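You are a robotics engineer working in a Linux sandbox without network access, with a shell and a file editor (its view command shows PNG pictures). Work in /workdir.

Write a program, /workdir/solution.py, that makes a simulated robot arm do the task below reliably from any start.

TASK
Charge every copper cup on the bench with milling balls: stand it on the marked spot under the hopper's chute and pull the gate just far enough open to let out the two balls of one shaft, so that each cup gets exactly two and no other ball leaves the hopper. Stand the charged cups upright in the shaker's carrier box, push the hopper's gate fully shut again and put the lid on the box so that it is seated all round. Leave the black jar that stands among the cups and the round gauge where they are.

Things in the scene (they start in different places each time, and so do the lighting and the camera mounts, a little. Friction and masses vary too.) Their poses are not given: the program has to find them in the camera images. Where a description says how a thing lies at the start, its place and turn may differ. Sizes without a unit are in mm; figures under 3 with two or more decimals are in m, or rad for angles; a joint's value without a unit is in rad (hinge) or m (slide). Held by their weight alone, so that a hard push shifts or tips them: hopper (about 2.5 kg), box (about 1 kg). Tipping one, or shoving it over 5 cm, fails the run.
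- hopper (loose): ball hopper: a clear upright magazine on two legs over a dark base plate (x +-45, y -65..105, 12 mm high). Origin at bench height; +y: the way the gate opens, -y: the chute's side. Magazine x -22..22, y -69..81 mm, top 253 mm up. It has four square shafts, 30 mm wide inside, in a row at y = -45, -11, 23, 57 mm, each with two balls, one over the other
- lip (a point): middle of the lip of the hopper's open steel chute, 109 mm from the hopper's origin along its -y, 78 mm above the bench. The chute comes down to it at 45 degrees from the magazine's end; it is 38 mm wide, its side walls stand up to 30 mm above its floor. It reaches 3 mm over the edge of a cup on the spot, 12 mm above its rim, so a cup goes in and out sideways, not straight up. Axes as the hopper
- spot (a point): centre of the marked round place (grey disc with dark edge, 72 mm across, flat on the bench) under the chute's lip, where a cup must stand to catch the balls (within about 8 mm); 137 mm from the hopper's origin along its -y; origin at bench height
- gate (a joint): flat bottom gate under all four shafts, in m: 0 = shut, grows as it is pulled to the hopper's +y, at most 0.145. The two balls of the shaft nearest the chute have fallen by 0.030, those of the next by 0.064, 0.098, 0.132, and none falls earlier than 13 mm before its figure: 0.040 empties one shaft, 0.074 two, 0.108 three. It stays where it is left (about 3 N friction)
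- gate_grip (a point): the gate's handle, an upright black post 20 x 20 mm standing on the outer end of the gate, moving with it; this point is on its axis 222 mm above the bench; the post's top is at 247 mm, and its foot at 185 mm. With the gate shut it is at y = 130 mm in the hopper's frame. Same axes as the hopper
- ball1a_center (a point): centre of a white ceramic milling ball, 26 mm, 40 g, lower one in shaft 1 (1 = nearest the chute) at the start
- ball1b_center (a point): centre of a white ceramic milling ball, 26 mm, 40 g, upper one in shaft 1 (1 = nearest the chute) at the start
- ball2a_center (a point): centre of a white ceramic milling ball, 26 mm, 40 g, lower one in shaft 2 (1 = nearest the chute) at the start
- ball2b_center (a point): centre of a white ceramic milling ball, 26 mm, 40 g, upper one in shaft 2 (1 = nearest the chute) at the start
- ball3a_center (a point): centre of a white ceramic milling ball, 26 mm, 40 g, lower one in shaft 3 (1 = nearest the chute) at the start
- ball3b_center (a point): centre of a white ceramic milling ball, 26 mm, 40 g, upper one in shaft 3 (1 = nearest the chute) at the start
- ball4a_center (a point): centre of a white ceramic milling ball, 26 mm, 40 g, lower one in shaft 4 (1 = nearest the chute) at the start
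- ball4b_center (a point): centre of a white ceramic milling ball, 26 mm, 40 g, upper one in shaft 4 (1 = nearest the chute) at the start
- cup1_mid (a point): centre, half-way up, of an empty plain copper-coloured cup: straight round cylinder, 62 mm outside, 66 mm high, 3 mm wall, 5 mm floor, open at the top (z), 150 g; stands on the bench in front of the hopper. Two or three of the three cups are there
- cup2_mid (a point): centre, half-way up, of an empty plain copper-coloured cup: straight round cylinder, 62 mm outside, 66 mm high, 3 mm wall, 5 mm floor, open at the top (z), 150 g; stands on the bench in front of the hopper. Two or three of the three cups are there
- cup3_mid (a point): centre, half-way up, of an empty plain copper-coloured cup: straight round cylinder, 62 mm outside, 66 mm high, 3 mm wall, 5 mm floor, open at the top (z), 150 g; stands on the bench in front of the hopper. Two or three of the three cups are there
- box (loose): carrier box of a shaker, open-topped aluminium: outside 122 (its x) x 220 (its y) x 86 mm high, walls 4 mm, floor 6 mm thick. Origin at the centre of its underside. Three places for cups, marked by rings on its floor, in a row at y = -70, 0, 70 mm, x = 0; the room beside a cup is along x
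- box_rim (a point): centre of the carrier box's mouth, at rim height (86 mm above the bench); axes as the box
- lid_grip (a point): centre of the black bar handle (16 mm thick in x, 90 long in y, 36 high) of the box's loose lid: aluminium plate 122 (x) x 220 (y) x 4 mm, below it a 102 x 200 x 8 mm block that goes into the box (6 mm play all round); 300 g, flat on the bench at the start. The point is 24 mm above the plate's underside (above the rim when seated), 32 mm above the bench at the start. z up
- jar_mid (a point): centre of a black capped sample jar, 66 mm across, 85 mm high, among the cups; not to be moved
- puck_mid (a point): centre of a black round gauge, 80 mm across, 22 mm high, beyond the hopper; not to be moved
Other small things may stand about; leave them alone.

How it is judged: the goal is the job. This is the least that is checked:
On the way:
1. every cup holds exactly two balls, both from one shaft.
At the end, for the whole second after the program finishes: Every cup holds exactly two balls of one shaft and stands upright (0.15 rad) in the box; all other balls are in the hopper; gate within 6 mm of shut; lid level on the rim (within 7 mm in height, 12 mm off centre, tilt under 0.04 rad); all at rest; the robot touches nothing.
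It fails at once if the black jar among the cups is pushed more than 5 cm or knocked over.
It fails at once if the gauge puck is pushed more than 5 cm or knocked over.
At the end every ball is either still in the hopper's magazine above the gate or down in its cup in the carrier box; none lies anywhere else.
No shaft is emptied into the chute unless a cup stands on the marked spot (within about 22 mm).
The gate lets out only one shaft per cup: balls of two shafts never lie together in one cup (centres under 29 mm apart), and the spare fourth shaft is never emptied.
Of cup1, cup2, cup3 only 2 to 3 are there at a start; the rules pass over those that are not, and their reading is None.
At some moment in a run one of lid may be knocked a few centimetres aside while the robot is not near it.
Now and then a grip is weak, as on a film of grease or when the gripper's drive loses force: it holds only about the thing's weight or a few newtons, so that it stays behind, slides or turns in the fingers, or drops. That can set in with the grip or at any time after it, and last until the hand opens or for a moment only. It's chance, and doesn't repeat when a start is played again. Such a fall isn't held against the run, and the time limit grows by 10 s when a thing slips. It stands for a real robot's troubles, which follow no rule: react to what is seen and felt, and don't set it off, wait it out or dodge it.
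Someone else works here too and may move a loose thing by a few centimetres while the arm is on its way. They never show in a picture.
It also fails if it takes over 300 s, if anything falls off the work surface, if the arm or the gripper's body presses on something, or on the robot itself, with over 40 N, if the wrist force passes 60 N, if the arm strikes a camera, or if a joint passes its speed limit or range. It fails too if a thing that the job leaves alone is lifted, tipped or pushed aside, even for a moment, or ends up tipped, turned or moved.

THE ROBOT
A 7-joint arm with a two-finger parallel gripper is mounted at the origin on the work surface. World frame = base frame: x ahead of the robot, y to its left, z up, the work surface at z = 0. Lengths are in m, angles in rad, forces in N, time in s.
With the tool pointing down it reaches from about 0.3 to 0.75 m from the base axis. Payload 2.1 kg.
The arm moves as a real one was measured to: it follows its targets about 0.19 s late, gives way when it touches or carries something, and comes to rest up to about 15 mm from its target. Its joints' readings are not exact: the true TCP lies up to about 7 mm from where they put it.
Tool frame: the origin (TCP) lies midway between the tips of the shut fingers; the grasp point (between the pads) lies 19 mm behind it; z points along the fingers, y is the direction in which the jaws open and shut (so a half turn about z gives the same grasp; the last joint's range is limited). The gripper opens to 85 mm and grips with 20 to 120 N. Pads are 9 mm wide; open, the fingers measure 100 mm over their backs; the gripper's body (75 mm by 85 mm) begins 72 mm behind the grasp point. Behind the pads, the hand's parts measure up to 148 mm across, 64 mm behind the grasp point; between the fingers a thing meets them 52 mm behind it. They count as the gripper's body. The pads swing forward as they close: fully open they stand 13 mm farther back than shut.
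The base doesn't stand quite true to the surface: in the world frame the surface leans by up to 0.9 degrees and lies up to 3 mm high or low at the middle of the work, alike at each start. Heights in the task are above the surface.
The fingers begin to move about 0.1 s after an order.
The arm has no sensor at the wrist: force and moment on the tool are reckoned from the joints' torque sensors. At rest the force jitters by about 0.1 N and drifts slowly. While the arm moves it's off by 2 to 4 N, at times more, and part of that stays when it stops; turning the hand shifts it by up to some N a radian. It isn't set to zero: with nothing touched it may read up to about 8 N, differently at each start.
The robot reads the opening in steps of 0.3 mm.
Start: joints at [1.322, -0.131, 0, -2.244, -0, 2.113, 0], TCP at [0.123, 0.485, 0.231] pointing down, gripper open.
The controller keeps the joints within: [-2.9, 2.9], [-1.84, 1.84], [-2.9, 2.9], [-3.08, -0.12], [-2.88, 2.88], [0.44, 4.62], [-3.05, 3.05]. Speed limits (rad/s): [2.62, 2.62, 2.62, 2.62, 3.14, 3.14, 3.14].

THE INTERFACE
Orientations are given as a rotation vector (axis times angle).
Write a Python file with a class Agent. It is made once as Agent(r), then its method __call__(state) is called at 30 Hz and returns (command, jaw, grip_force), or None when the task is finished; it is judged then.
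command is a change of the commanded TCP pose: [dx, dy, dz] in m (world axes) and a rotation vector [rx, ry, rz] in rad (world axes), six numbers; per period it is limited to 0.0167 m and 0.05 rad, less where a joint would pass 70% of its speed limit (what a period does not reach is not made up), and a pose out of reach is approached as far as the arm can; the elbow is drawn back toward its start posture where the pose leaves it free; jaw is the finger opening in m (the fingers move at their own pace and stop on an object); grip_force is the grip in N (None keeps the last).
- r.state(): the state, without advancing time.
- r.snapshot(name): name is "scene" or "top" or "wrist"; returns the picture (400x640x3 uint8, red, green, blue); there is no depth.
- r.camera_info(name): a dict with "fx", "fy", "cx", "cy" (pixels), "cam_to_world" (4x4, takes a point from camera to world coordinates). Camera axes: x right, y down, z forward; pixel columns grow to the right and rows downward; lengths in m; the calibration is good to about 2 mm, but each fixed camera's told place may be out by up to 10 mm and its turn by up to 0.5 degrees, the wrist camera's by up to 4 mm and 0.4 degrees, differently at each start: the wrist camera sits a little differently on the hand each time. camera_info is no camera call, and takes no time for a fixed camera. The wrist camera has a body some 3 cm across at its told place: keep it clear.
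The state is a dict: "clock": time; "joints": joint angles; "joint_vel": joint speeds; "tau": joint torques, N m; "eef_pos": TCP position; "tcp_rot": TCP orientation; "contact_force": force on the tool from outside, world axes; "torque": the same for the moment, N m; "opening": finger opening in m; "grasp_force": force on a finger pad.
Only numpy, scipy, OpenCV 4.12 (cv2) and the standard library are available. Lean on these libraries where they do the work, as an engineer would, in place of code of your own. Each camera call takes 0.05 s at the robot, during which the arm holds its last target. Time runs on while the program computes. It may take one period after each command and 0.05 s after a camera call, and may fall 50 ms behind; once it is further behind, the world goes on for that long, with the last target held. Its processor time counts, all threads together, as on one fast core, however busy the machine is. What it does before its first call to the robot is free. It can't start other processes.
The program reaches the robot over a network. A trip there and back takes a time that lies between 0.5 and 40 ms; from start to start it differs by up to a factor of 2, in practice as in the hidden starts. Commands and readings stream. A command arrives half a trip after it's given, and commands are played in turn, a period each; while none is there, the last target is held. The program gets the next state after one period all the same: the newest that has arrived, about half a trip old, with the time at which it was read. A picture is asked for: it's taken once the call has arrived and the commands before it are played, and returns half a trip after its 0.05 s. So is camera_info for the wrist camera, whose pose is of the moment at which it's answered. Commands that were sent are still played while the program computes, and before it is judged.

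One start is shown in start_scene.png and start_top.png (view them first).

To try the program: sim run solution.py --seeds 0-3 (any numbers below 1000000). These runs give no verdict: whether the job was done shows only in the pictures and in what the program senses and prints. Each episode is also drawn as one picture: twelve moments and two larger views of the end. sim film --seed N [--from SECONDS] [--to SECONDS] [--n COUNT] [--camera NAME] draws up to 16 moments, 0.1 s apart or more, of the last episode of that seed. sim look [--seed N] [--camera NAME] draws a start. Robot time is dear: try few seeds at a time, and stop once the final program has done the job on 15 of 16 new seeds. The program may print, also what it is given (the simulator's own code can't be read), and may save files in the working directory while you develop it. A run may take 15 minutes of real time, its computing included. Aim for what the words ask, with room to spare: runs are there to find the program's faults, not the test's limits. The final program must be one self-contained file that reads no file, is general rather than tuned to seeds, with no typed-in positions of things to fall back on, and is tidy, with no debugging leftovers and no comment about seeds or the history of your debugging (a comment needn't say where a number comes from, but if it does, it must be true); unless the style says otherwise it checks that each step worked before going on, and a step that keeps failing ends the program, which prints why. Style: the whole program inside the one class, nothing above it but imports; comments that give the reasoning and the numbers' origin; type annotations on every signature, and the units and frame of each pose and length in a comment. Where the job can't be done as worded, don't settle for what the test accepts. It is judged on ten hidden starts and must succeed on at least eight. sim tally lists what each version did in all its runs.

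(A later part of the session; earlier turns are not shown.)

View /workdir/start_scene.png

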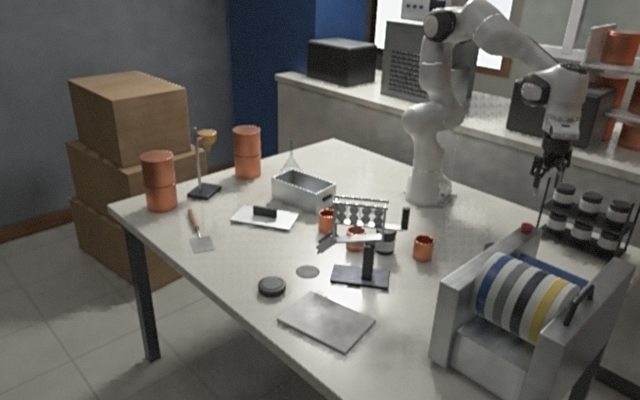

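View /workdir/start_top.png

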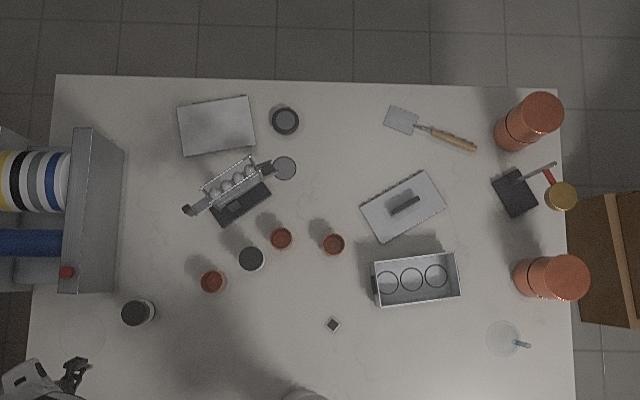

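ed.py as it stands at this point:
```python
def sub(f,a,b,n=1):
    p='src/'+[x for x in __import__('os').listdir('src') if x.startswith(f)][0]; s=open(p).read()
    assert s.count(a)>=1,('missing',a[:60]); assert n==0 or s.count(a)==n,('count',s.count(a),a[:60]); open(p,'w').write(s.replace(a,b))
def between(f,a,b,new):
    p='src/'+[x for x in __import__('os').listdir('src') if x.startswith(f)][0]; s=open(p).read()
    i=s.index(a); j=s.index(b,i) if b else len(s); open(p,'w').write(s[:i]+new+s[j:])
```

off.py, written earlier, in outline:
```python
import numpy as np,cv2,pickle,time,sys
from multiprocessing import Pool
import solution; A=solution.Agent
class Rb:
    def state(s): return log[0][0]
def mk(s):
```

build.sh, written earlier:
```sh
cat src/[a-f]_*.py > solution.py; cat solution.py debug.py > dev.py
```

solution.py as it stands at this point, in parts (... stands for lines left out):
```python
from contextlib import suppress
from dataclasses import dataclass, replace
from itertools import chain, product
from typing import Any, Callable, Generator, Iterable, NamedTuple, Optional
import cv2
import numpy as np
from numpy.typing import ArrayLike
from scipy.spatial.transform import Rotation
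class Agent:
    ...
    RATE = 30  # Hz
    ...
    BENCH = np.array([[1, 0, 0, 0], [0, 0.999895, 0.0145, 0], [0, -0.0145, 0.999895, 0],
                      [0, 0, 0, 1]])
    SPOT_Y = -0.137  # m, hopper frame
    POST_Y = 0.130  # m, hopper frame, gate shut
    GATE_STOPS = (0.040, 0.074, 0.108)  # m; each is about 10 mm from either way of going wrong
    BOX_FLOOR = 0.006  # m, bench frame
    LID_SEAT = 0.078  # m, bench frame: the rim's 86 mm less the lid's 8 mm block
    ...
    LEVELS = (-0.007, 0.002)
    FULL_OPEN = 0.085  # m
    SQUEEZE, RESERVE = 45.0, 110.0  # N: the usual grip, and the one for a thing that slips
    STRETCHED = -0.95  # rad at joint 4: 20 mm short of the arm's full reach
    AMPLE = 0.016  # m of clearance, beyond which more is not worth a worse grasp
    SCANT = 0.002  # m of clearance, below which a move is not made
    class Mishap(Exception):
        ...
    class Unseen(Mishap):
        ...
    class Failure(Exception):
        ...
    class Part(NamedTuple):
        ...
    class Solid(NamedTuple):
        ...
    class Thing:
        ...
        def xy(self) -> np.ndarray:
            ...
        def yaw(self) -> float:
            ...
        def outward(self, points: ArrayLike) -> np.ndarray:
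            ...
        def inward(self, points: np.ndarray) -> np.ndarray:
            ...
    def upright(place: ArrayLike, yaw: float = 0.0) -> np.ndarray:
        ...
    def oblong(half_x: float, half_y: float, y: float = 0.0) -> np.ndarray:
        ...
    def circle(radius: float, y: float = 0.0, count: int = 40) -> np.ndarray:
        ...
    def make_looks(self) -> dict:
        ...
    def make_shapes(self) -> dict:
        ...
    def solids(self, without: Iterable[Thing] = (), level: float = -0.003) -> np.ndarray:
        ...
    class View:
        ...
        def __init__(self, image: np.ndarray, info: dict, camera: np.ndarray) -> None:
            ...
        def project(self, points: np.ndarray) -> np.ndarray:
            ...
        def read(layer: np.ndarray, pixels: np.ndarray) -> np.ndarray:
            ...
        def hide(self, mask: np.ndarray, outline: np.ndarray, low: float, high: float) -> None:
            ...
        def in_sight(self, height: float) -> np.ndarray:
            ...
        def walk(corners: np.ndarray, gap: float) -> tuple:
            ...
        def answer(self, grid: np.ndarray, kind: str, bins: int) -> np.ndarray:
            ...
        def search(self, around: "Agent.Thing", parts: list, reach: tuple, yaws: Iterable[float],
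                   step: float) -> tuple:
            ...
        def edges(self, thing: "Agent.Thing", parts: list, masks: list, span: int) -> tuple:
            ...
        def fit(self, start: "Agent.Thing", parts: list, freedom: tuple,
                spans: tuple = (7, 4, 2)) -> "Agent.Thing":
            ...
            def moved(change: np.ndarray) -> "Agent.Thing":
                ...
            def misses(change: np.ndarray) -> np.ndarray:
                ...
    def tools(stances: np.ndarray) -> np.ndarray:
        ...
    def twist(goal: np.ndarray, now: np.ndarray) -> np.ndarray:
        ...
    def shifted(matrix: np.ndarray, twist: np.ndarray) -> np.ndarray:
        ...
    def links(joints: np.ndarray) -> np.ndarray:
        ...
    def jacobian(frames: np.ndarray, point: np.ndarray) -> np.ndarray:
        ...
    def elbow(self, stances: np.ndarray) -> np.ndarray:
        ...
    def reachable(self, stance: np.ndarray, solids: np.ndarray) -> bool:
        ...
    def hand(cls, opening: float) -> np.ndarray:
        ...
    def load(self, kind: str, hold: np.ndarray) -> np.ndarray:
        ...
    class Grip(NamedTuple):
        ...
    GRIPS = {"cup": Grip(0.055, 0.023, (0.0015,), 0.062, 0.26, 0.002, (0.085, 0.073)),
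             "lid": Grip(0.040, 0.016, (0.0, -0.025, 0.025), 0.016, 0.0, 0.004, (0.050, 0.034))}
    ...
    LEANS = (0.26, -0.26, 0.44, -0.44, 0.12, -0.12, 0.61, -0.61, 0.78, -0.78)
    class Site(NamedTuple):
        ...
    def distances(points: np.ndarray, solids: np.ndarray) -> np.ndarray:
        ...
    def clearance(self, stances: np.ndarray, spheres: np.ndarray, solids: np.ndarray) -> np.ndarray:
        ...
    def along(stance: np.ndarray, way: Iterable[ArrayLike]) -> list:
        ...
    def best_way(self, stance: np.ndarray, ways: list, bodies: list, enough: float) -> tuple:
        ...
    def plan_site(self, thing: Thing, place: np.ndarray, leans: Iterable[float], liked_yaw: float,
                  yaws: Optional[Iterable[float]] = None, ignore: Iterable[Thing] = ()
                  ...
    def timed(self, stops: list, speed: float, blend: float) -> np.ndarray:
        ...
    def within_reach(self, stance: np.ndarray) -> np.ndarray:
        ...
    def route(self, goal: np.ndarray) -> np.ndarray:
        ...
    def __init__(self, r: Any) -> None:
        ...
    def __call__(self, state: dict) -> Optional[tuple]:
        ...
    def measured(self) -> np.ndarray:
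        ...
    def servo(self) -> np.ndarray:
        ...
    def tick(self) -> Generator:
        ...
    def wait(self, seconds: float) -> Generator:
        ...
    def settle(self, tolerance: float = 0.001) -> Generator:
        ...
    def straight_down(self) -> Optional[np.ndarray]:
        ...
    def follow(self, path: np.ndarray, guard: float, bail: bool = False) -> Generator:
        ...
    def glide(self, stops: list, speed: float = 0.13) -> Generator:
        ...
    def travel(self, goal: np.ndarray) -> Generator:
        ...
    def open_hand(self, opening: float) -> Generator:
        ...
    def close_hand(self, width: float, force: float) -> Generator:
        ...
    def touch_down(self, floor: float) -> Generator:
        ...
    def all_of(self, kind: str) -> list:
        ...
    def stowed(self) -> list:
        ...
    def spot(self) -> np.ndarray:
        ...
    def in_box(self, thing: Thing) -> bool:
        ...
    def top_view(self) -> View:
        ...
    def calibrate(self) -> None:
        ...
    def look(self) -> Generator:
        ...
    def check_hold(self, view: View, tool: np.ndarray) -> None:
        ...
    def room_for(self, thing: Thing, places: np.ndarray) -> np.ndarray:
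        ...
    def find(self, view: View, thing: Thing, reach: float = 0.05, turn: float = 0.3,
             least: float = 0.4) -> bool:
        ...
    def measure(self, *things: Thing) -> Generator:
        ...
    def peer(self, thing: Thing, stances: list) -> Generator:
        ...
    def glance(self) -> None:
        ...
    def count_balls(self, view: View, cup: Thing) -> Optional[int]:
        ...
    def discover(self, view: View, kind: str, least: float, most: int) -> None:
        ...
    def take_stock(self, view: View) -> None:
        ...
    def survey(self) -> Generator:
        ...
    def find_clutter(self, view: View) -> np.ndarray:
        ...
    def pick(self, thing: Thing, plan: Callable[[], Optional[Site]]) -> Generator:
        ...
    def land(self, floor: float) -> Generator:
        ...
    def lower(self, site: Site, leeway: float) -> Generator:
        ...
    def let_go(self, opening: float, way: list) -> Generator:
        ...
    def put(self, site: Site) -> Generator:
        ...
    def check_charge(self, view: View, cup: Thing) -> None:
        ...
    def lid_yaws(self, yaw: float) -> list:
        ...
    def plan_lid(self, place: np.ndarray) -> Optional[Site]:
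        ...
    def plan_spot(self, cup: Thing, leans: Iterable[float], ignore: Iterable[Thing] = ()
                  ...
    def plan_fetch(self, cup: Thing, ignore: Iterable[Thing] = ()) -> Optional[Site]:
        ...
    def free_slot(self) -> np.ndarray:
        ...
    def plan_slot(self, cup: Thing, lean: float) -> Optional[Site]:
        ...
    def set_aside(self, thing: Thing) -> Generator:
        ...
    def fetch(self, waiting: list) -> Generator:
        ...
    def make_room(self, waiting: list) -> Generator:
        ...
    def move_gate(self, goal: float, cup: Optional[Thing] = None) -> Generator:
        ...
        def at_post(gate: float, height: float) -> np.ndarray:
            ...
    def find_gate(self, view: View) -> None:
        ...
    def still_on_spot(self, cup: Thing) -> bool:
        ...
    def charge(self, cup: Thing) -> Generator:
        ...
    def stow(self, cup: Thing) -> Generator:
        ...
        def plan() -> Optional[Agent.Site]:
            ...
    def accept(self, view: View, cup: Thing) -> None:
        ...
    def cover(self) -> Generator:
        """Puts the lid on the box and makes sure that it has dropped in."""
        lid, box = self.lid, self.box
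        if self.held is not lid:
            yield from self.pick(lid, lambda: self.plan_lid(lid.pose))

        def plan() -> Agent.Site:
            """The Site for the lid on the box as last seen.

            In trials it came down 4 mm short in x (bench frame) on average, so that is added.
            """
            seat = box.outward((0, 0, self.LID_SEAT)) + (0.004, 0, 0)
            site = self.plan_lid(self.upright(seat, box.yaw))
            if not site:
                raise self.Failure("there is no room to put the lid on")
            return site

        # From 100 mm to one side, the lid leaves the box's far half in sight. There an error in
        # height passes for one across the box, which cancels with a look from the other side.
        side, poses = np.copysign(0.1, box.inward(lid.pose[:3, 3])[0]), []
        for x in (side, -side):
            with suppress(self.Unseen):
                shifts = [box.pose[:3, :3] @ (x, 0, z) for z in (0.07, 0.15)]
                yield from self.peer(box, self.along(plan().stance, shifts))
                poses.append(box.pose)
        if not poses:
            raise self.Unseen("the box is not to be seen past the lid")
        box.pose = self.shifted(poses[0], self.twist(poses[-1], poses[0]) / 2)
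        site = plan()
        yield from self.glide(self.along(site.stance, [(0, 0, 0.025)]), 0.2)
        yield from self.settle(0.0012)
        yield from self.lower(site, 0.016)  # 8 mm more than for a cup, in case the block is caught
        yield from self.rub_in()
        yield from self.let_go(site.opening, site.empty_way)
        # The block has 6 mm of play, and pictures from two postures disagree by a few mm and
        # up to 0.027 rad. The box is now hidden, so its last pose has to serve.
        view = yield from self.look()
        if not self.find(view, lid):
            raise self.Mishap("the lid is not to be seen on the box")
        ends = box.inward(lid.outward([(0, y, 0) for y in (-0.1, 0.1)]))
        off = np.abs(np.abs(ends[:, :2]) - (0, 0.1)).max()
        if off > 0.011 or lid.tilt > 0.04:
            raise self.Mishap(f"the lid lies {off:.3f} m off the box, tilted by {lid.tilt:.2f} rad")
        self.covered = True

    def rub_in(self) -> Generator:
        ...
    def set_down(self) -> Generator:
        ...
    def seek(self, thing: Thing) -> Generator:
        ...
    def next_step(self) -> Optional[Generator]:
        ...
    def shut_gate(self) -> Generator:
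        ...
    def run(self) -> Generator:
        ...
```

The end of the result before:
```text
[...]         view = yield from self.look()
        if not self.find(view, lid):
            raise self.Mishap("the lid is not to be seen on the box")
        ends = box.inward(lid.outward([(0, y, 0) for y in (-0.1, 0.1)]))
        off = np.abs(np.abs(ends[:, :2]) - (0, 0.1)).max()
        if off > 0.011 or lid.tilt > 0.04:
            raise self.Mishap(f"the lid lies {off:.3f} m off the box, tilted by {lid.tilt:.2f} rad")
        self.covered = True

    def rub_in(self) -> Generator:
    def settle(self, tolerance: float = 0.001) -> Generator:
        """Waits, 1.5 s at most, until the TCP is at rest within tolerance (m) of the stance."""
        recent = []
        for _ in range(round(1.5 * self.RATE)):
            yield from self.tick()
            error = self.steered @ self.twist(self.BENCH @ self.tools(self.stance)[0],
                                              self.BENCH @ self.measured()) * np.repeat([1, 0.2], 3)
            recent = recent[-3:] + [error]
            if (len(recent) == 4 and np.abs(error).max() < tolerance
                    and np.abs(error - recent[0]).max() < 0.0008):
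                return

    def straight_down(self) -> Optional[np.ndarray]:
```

```bash
cd /workdir && python3 - <<'E'
from ed import *
sub('f','''        # The block has 6 mm of play, and pictures from two postures disagree by a few mm and
        # up to 0.027 rad. The box''','''        # The block has 6 mm of play, and pictures from two postures disagree by a few mm and
        # some 0.02 rad. The box''')
E
sh build.sh; cat > t39.py <<'E'
from off import *
def job(s):
    a=mk(s); return np.r_[s,a.box.xy,np.linalg.norm(a.box.outward((-.1,0,0))[:2]),np.linalg.norm(a.box.outward((.1,0,0))[:2])]
if __name__=='__main__':
    r=np.array(Pool(4).map(job,list(range(0,100,2)))); print(r.min(0),r.max(0))
E
OMP_NUM_THREADS=1 python3 t39.py
cat > fin.py <<'E'
# per seed: end wrist view | start and end top views overlaid (start red, end cyan)
import sys,cv2,numpy as np,subprocess,glob,os,re
rows=[]
for s in sys.argv[1:]:
    f=sorted(glob.glob(f'pics/film_*_{s}.png'),key=os.path.getmtime)[-1]; im=cv2.imread(f)[675:]
    p=re.search(r'/workdir\S+',subprocess.run(f'sim film --seed {s} --from 0 --to 0 --n 1 --camera top',shell=True,capture_output=True,text=True).stdout)[0]
    a=cv2.imread(p)[:450,:600]; b=im[:,600:]
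    g=lambda x: cv2.resize((255*(cv2.cvtColor(x,cv2.COLOR_BGR2GRAY)/255)**.7).astype('u1')[110:390,110:450],None,fx=1.607*1.3,fy=1.607*1.3,interpolation=cv2.INTER_CUBIC)
    o=np.dstack([g(b),g(b),g(a)]); w=cv2.resize(im[:,:600],(780,o.shape[0])); cv2.putText(w,s,(10,70),0,1.2,(0,255,255),2)
    rows.append(np.hstack([w[:,170:650],o]))
while len(rows)%2: rows.append(rows[0]*0)
cv2.imwrite('m.png',cv2.resize(np.vstack([np.hstack(rows[i:i+2]) for i in range(0,len(rows),2)]),None,fx=.83,fy=.83,interpolation=cv2.INTER_AREA))
E
md5sum solution.py; sim run solution.py --seeds 125-128 2>&1 | tail -40; python3 fin.py 125 126 127 128
```

View /workdir/m.png

```text
[ 0.     0.31  -0.423  0.345  0.488] [98.     0.568 -0.234  0.586  0.746]
875fe49372fb07b5c07fbf8486ba71c2  solution.py
seed 125: ran (142.32 s, 8.01 s of it while the program computed)
  peaks (forces smoothed over 0.04 s; joint_speed as a share of its limit): {'wrist_N': 11.61, 'joint_speed': 0.53}; upsets: ['cup1 was moved 32 mm at 21.3 s']
  printed:
    122 s: the lid crept in the hand; trying again
    Done: 2 cups charged and boxed, gate shut, lid seated.
seed 126: ran (171.32 s, 15.01 s of it while the program computed)
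  peaks (forces smoothed over 0.04 s; joint_speed as a share of its limit): {'wrist_N': 12.72, 'joint_speed': 0.54}; upsets: ['cup1 was moved 18 mm at 8.8 s', 'lid knocked at 11.9 s']
  printed:
    Done: 3 cups charged and boxed, gate shut, lid seated.
seed 127: ran (223.59 s, 28.35 s of it while the program computed)
  peaks (forces smoothed over 0.04 s; joint_speed as a share of its limit): {'wrist_N': 11.26, 'joint_speed': 0.47}; upsets: ['lid knocked at 55.9 s']
  printed:
    48 s: there is no room to grasp the cup; trying again
    115 s: the cup crept in the hand; trying again
    122 s: the grip on the cup is weak; trying again
    154 s: there is no room to grasp the cup; trying again
    Done: 2 cups charged and boxed, gate shut, lid seated.
seed 128: ran (98.81 s, 10.53 s of it while the program computed)
  peaks (forces smoothed over 0.04 s; joint_speed as a share of its limit): {'wrist_N': 11.44, 'joint_speed': 0.43}
  printed:
    Stopped: something that must stay where it is leaves no room on the spot
seed 125 drawn, picture: /workdir/pics/film_74_125.png
seed 126 drawn, picture: /workdir/pics/film_74_126.png
seed 127 drawn, picture: /workdir/pics/film_74_127.png
seed 128 drawn, picture: /workdir/pics/film_74_128.png
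4 run
```

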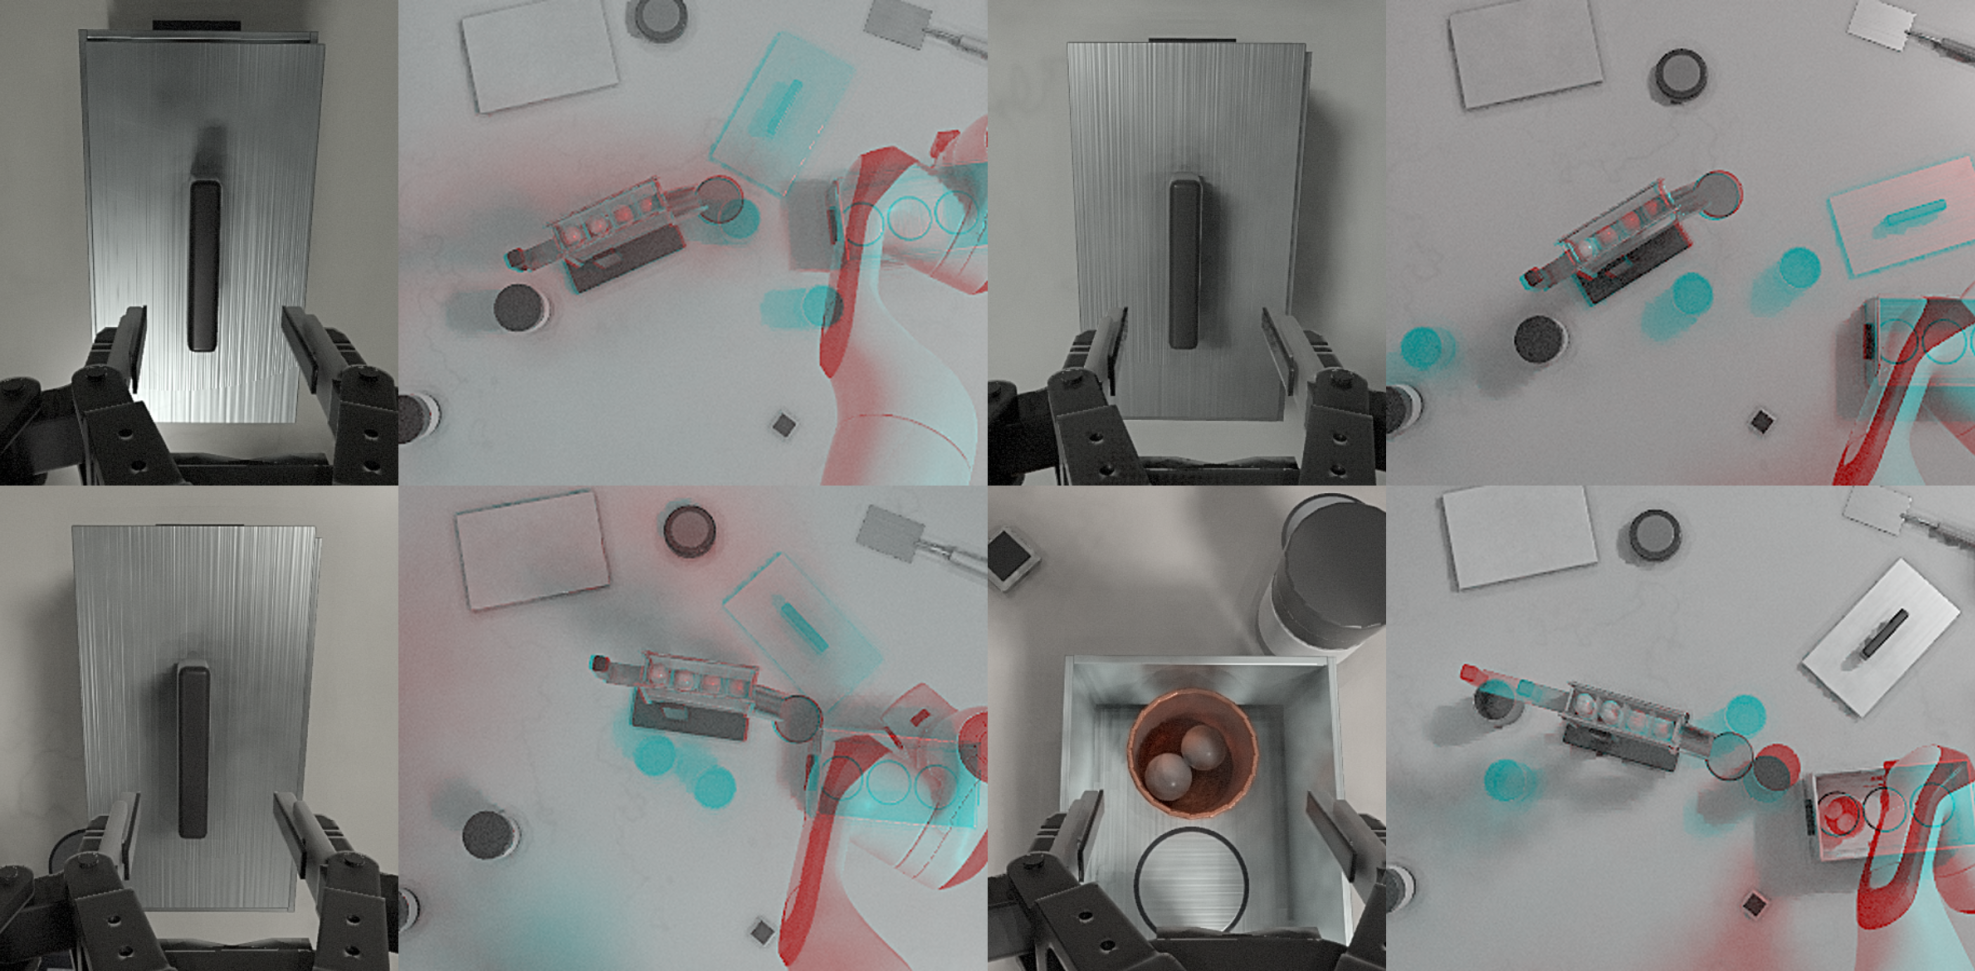

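View /workdir/pics/film_74_128.png

```bash
cd /workdir && sim tally | tail -2; sim film --seed 128 --from 0 --to 98 --n 16 --camera top; sim film --seed 125 --from 142.2 --to 142.2 --n 1 --camera scene; sim film --seed 125 --from 116 --to 142 --n 16 --camera wrist;  sim film --seed 127 --from 10 --to 190 --n 16 --camera wrist; python3 - <<'E'
import cv2,glob,os,numpy as np
f=sorted(glob.glob('pics/part_*'),key=os.path.getmtime)[-4:]; print(f)
cv2.imwrite('m.png',cv2.imread(f[0]))
z=cv2.resize(cv2.imread(f[1])[140:290,180:380],None,fx=6,fy=6,interpolation=cv2.INTER_CUBIC)
cv2.imwrite('m2.png',np.hstack([cv2.imread(f[2]),z[:,300:1100]])); cv2.imwrite('m3.png',cv2.imread(f[3]))
E
```

View /workdir/m.png

View /workdir/m2.png

View /workdir/m3.png

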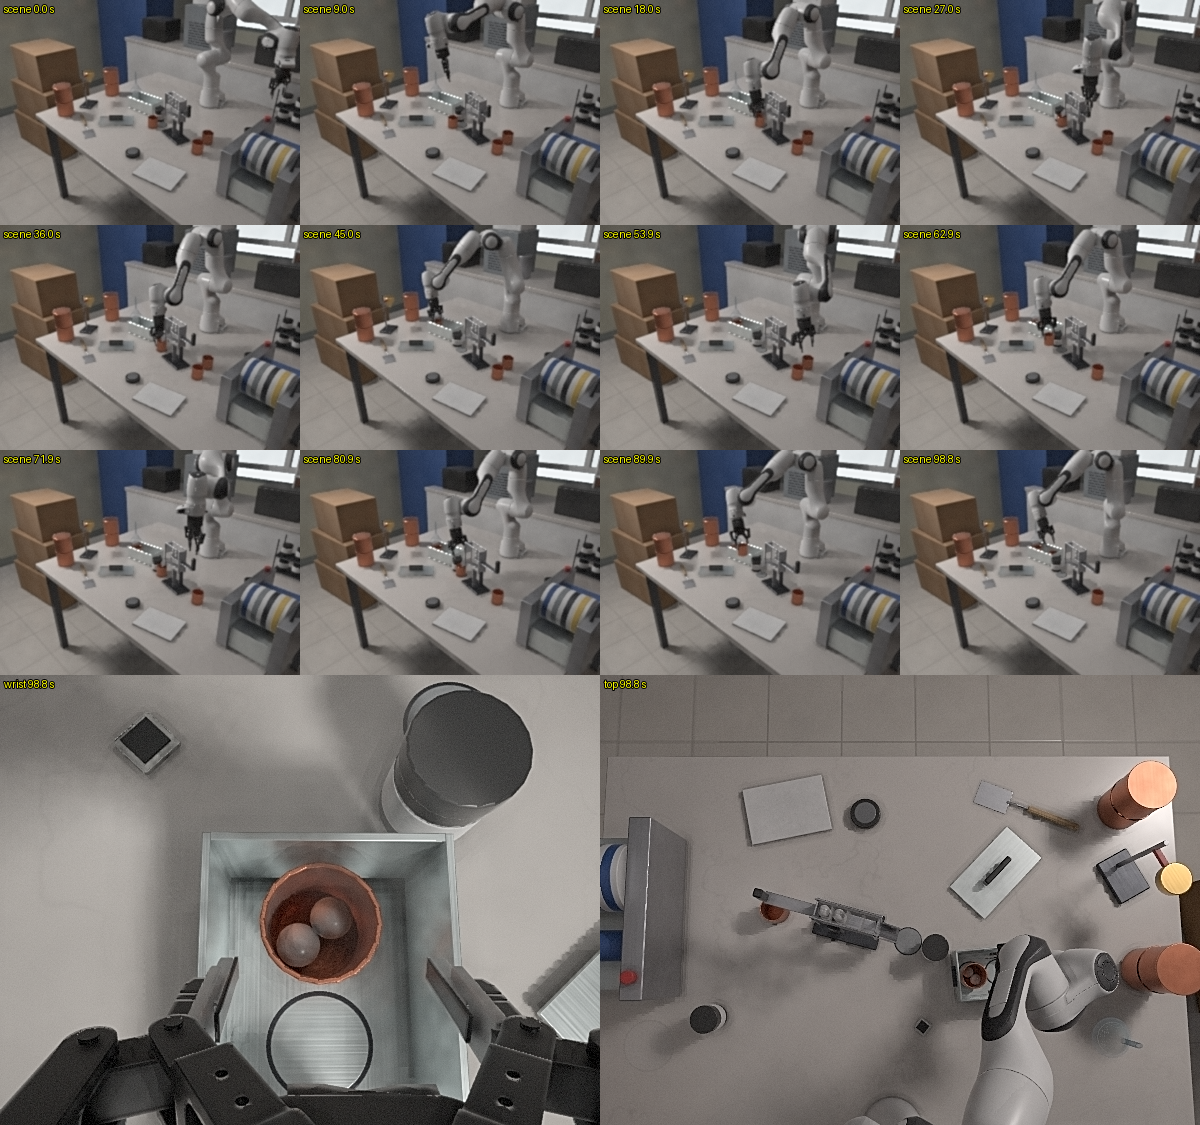

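```text
version 22, dev.py: 4 runs, on seeds 106,111,121,123; peak wrist force 13 N, highest fall 134 mm, largest shift of a thing to be left alone 0 mm
version 23, solution.py as it stands: 4 runs, on seeds 125-128; peak wrist force 13 N, highest fall 128 mm, largest shift of a thing to be left alone 21 mm
picture: /workdir/pics/part_14_128.png
picture: /workdir/pics/part_15_125.png
picture: /workdir/pics/part_16_125.png
picture: /workdir/pics/part_17_127.png
['pics/part_14_128.png', 'pics/part_15_125.png', 'pics/part_16_125.png', 'pics/part_17_127.png']
```

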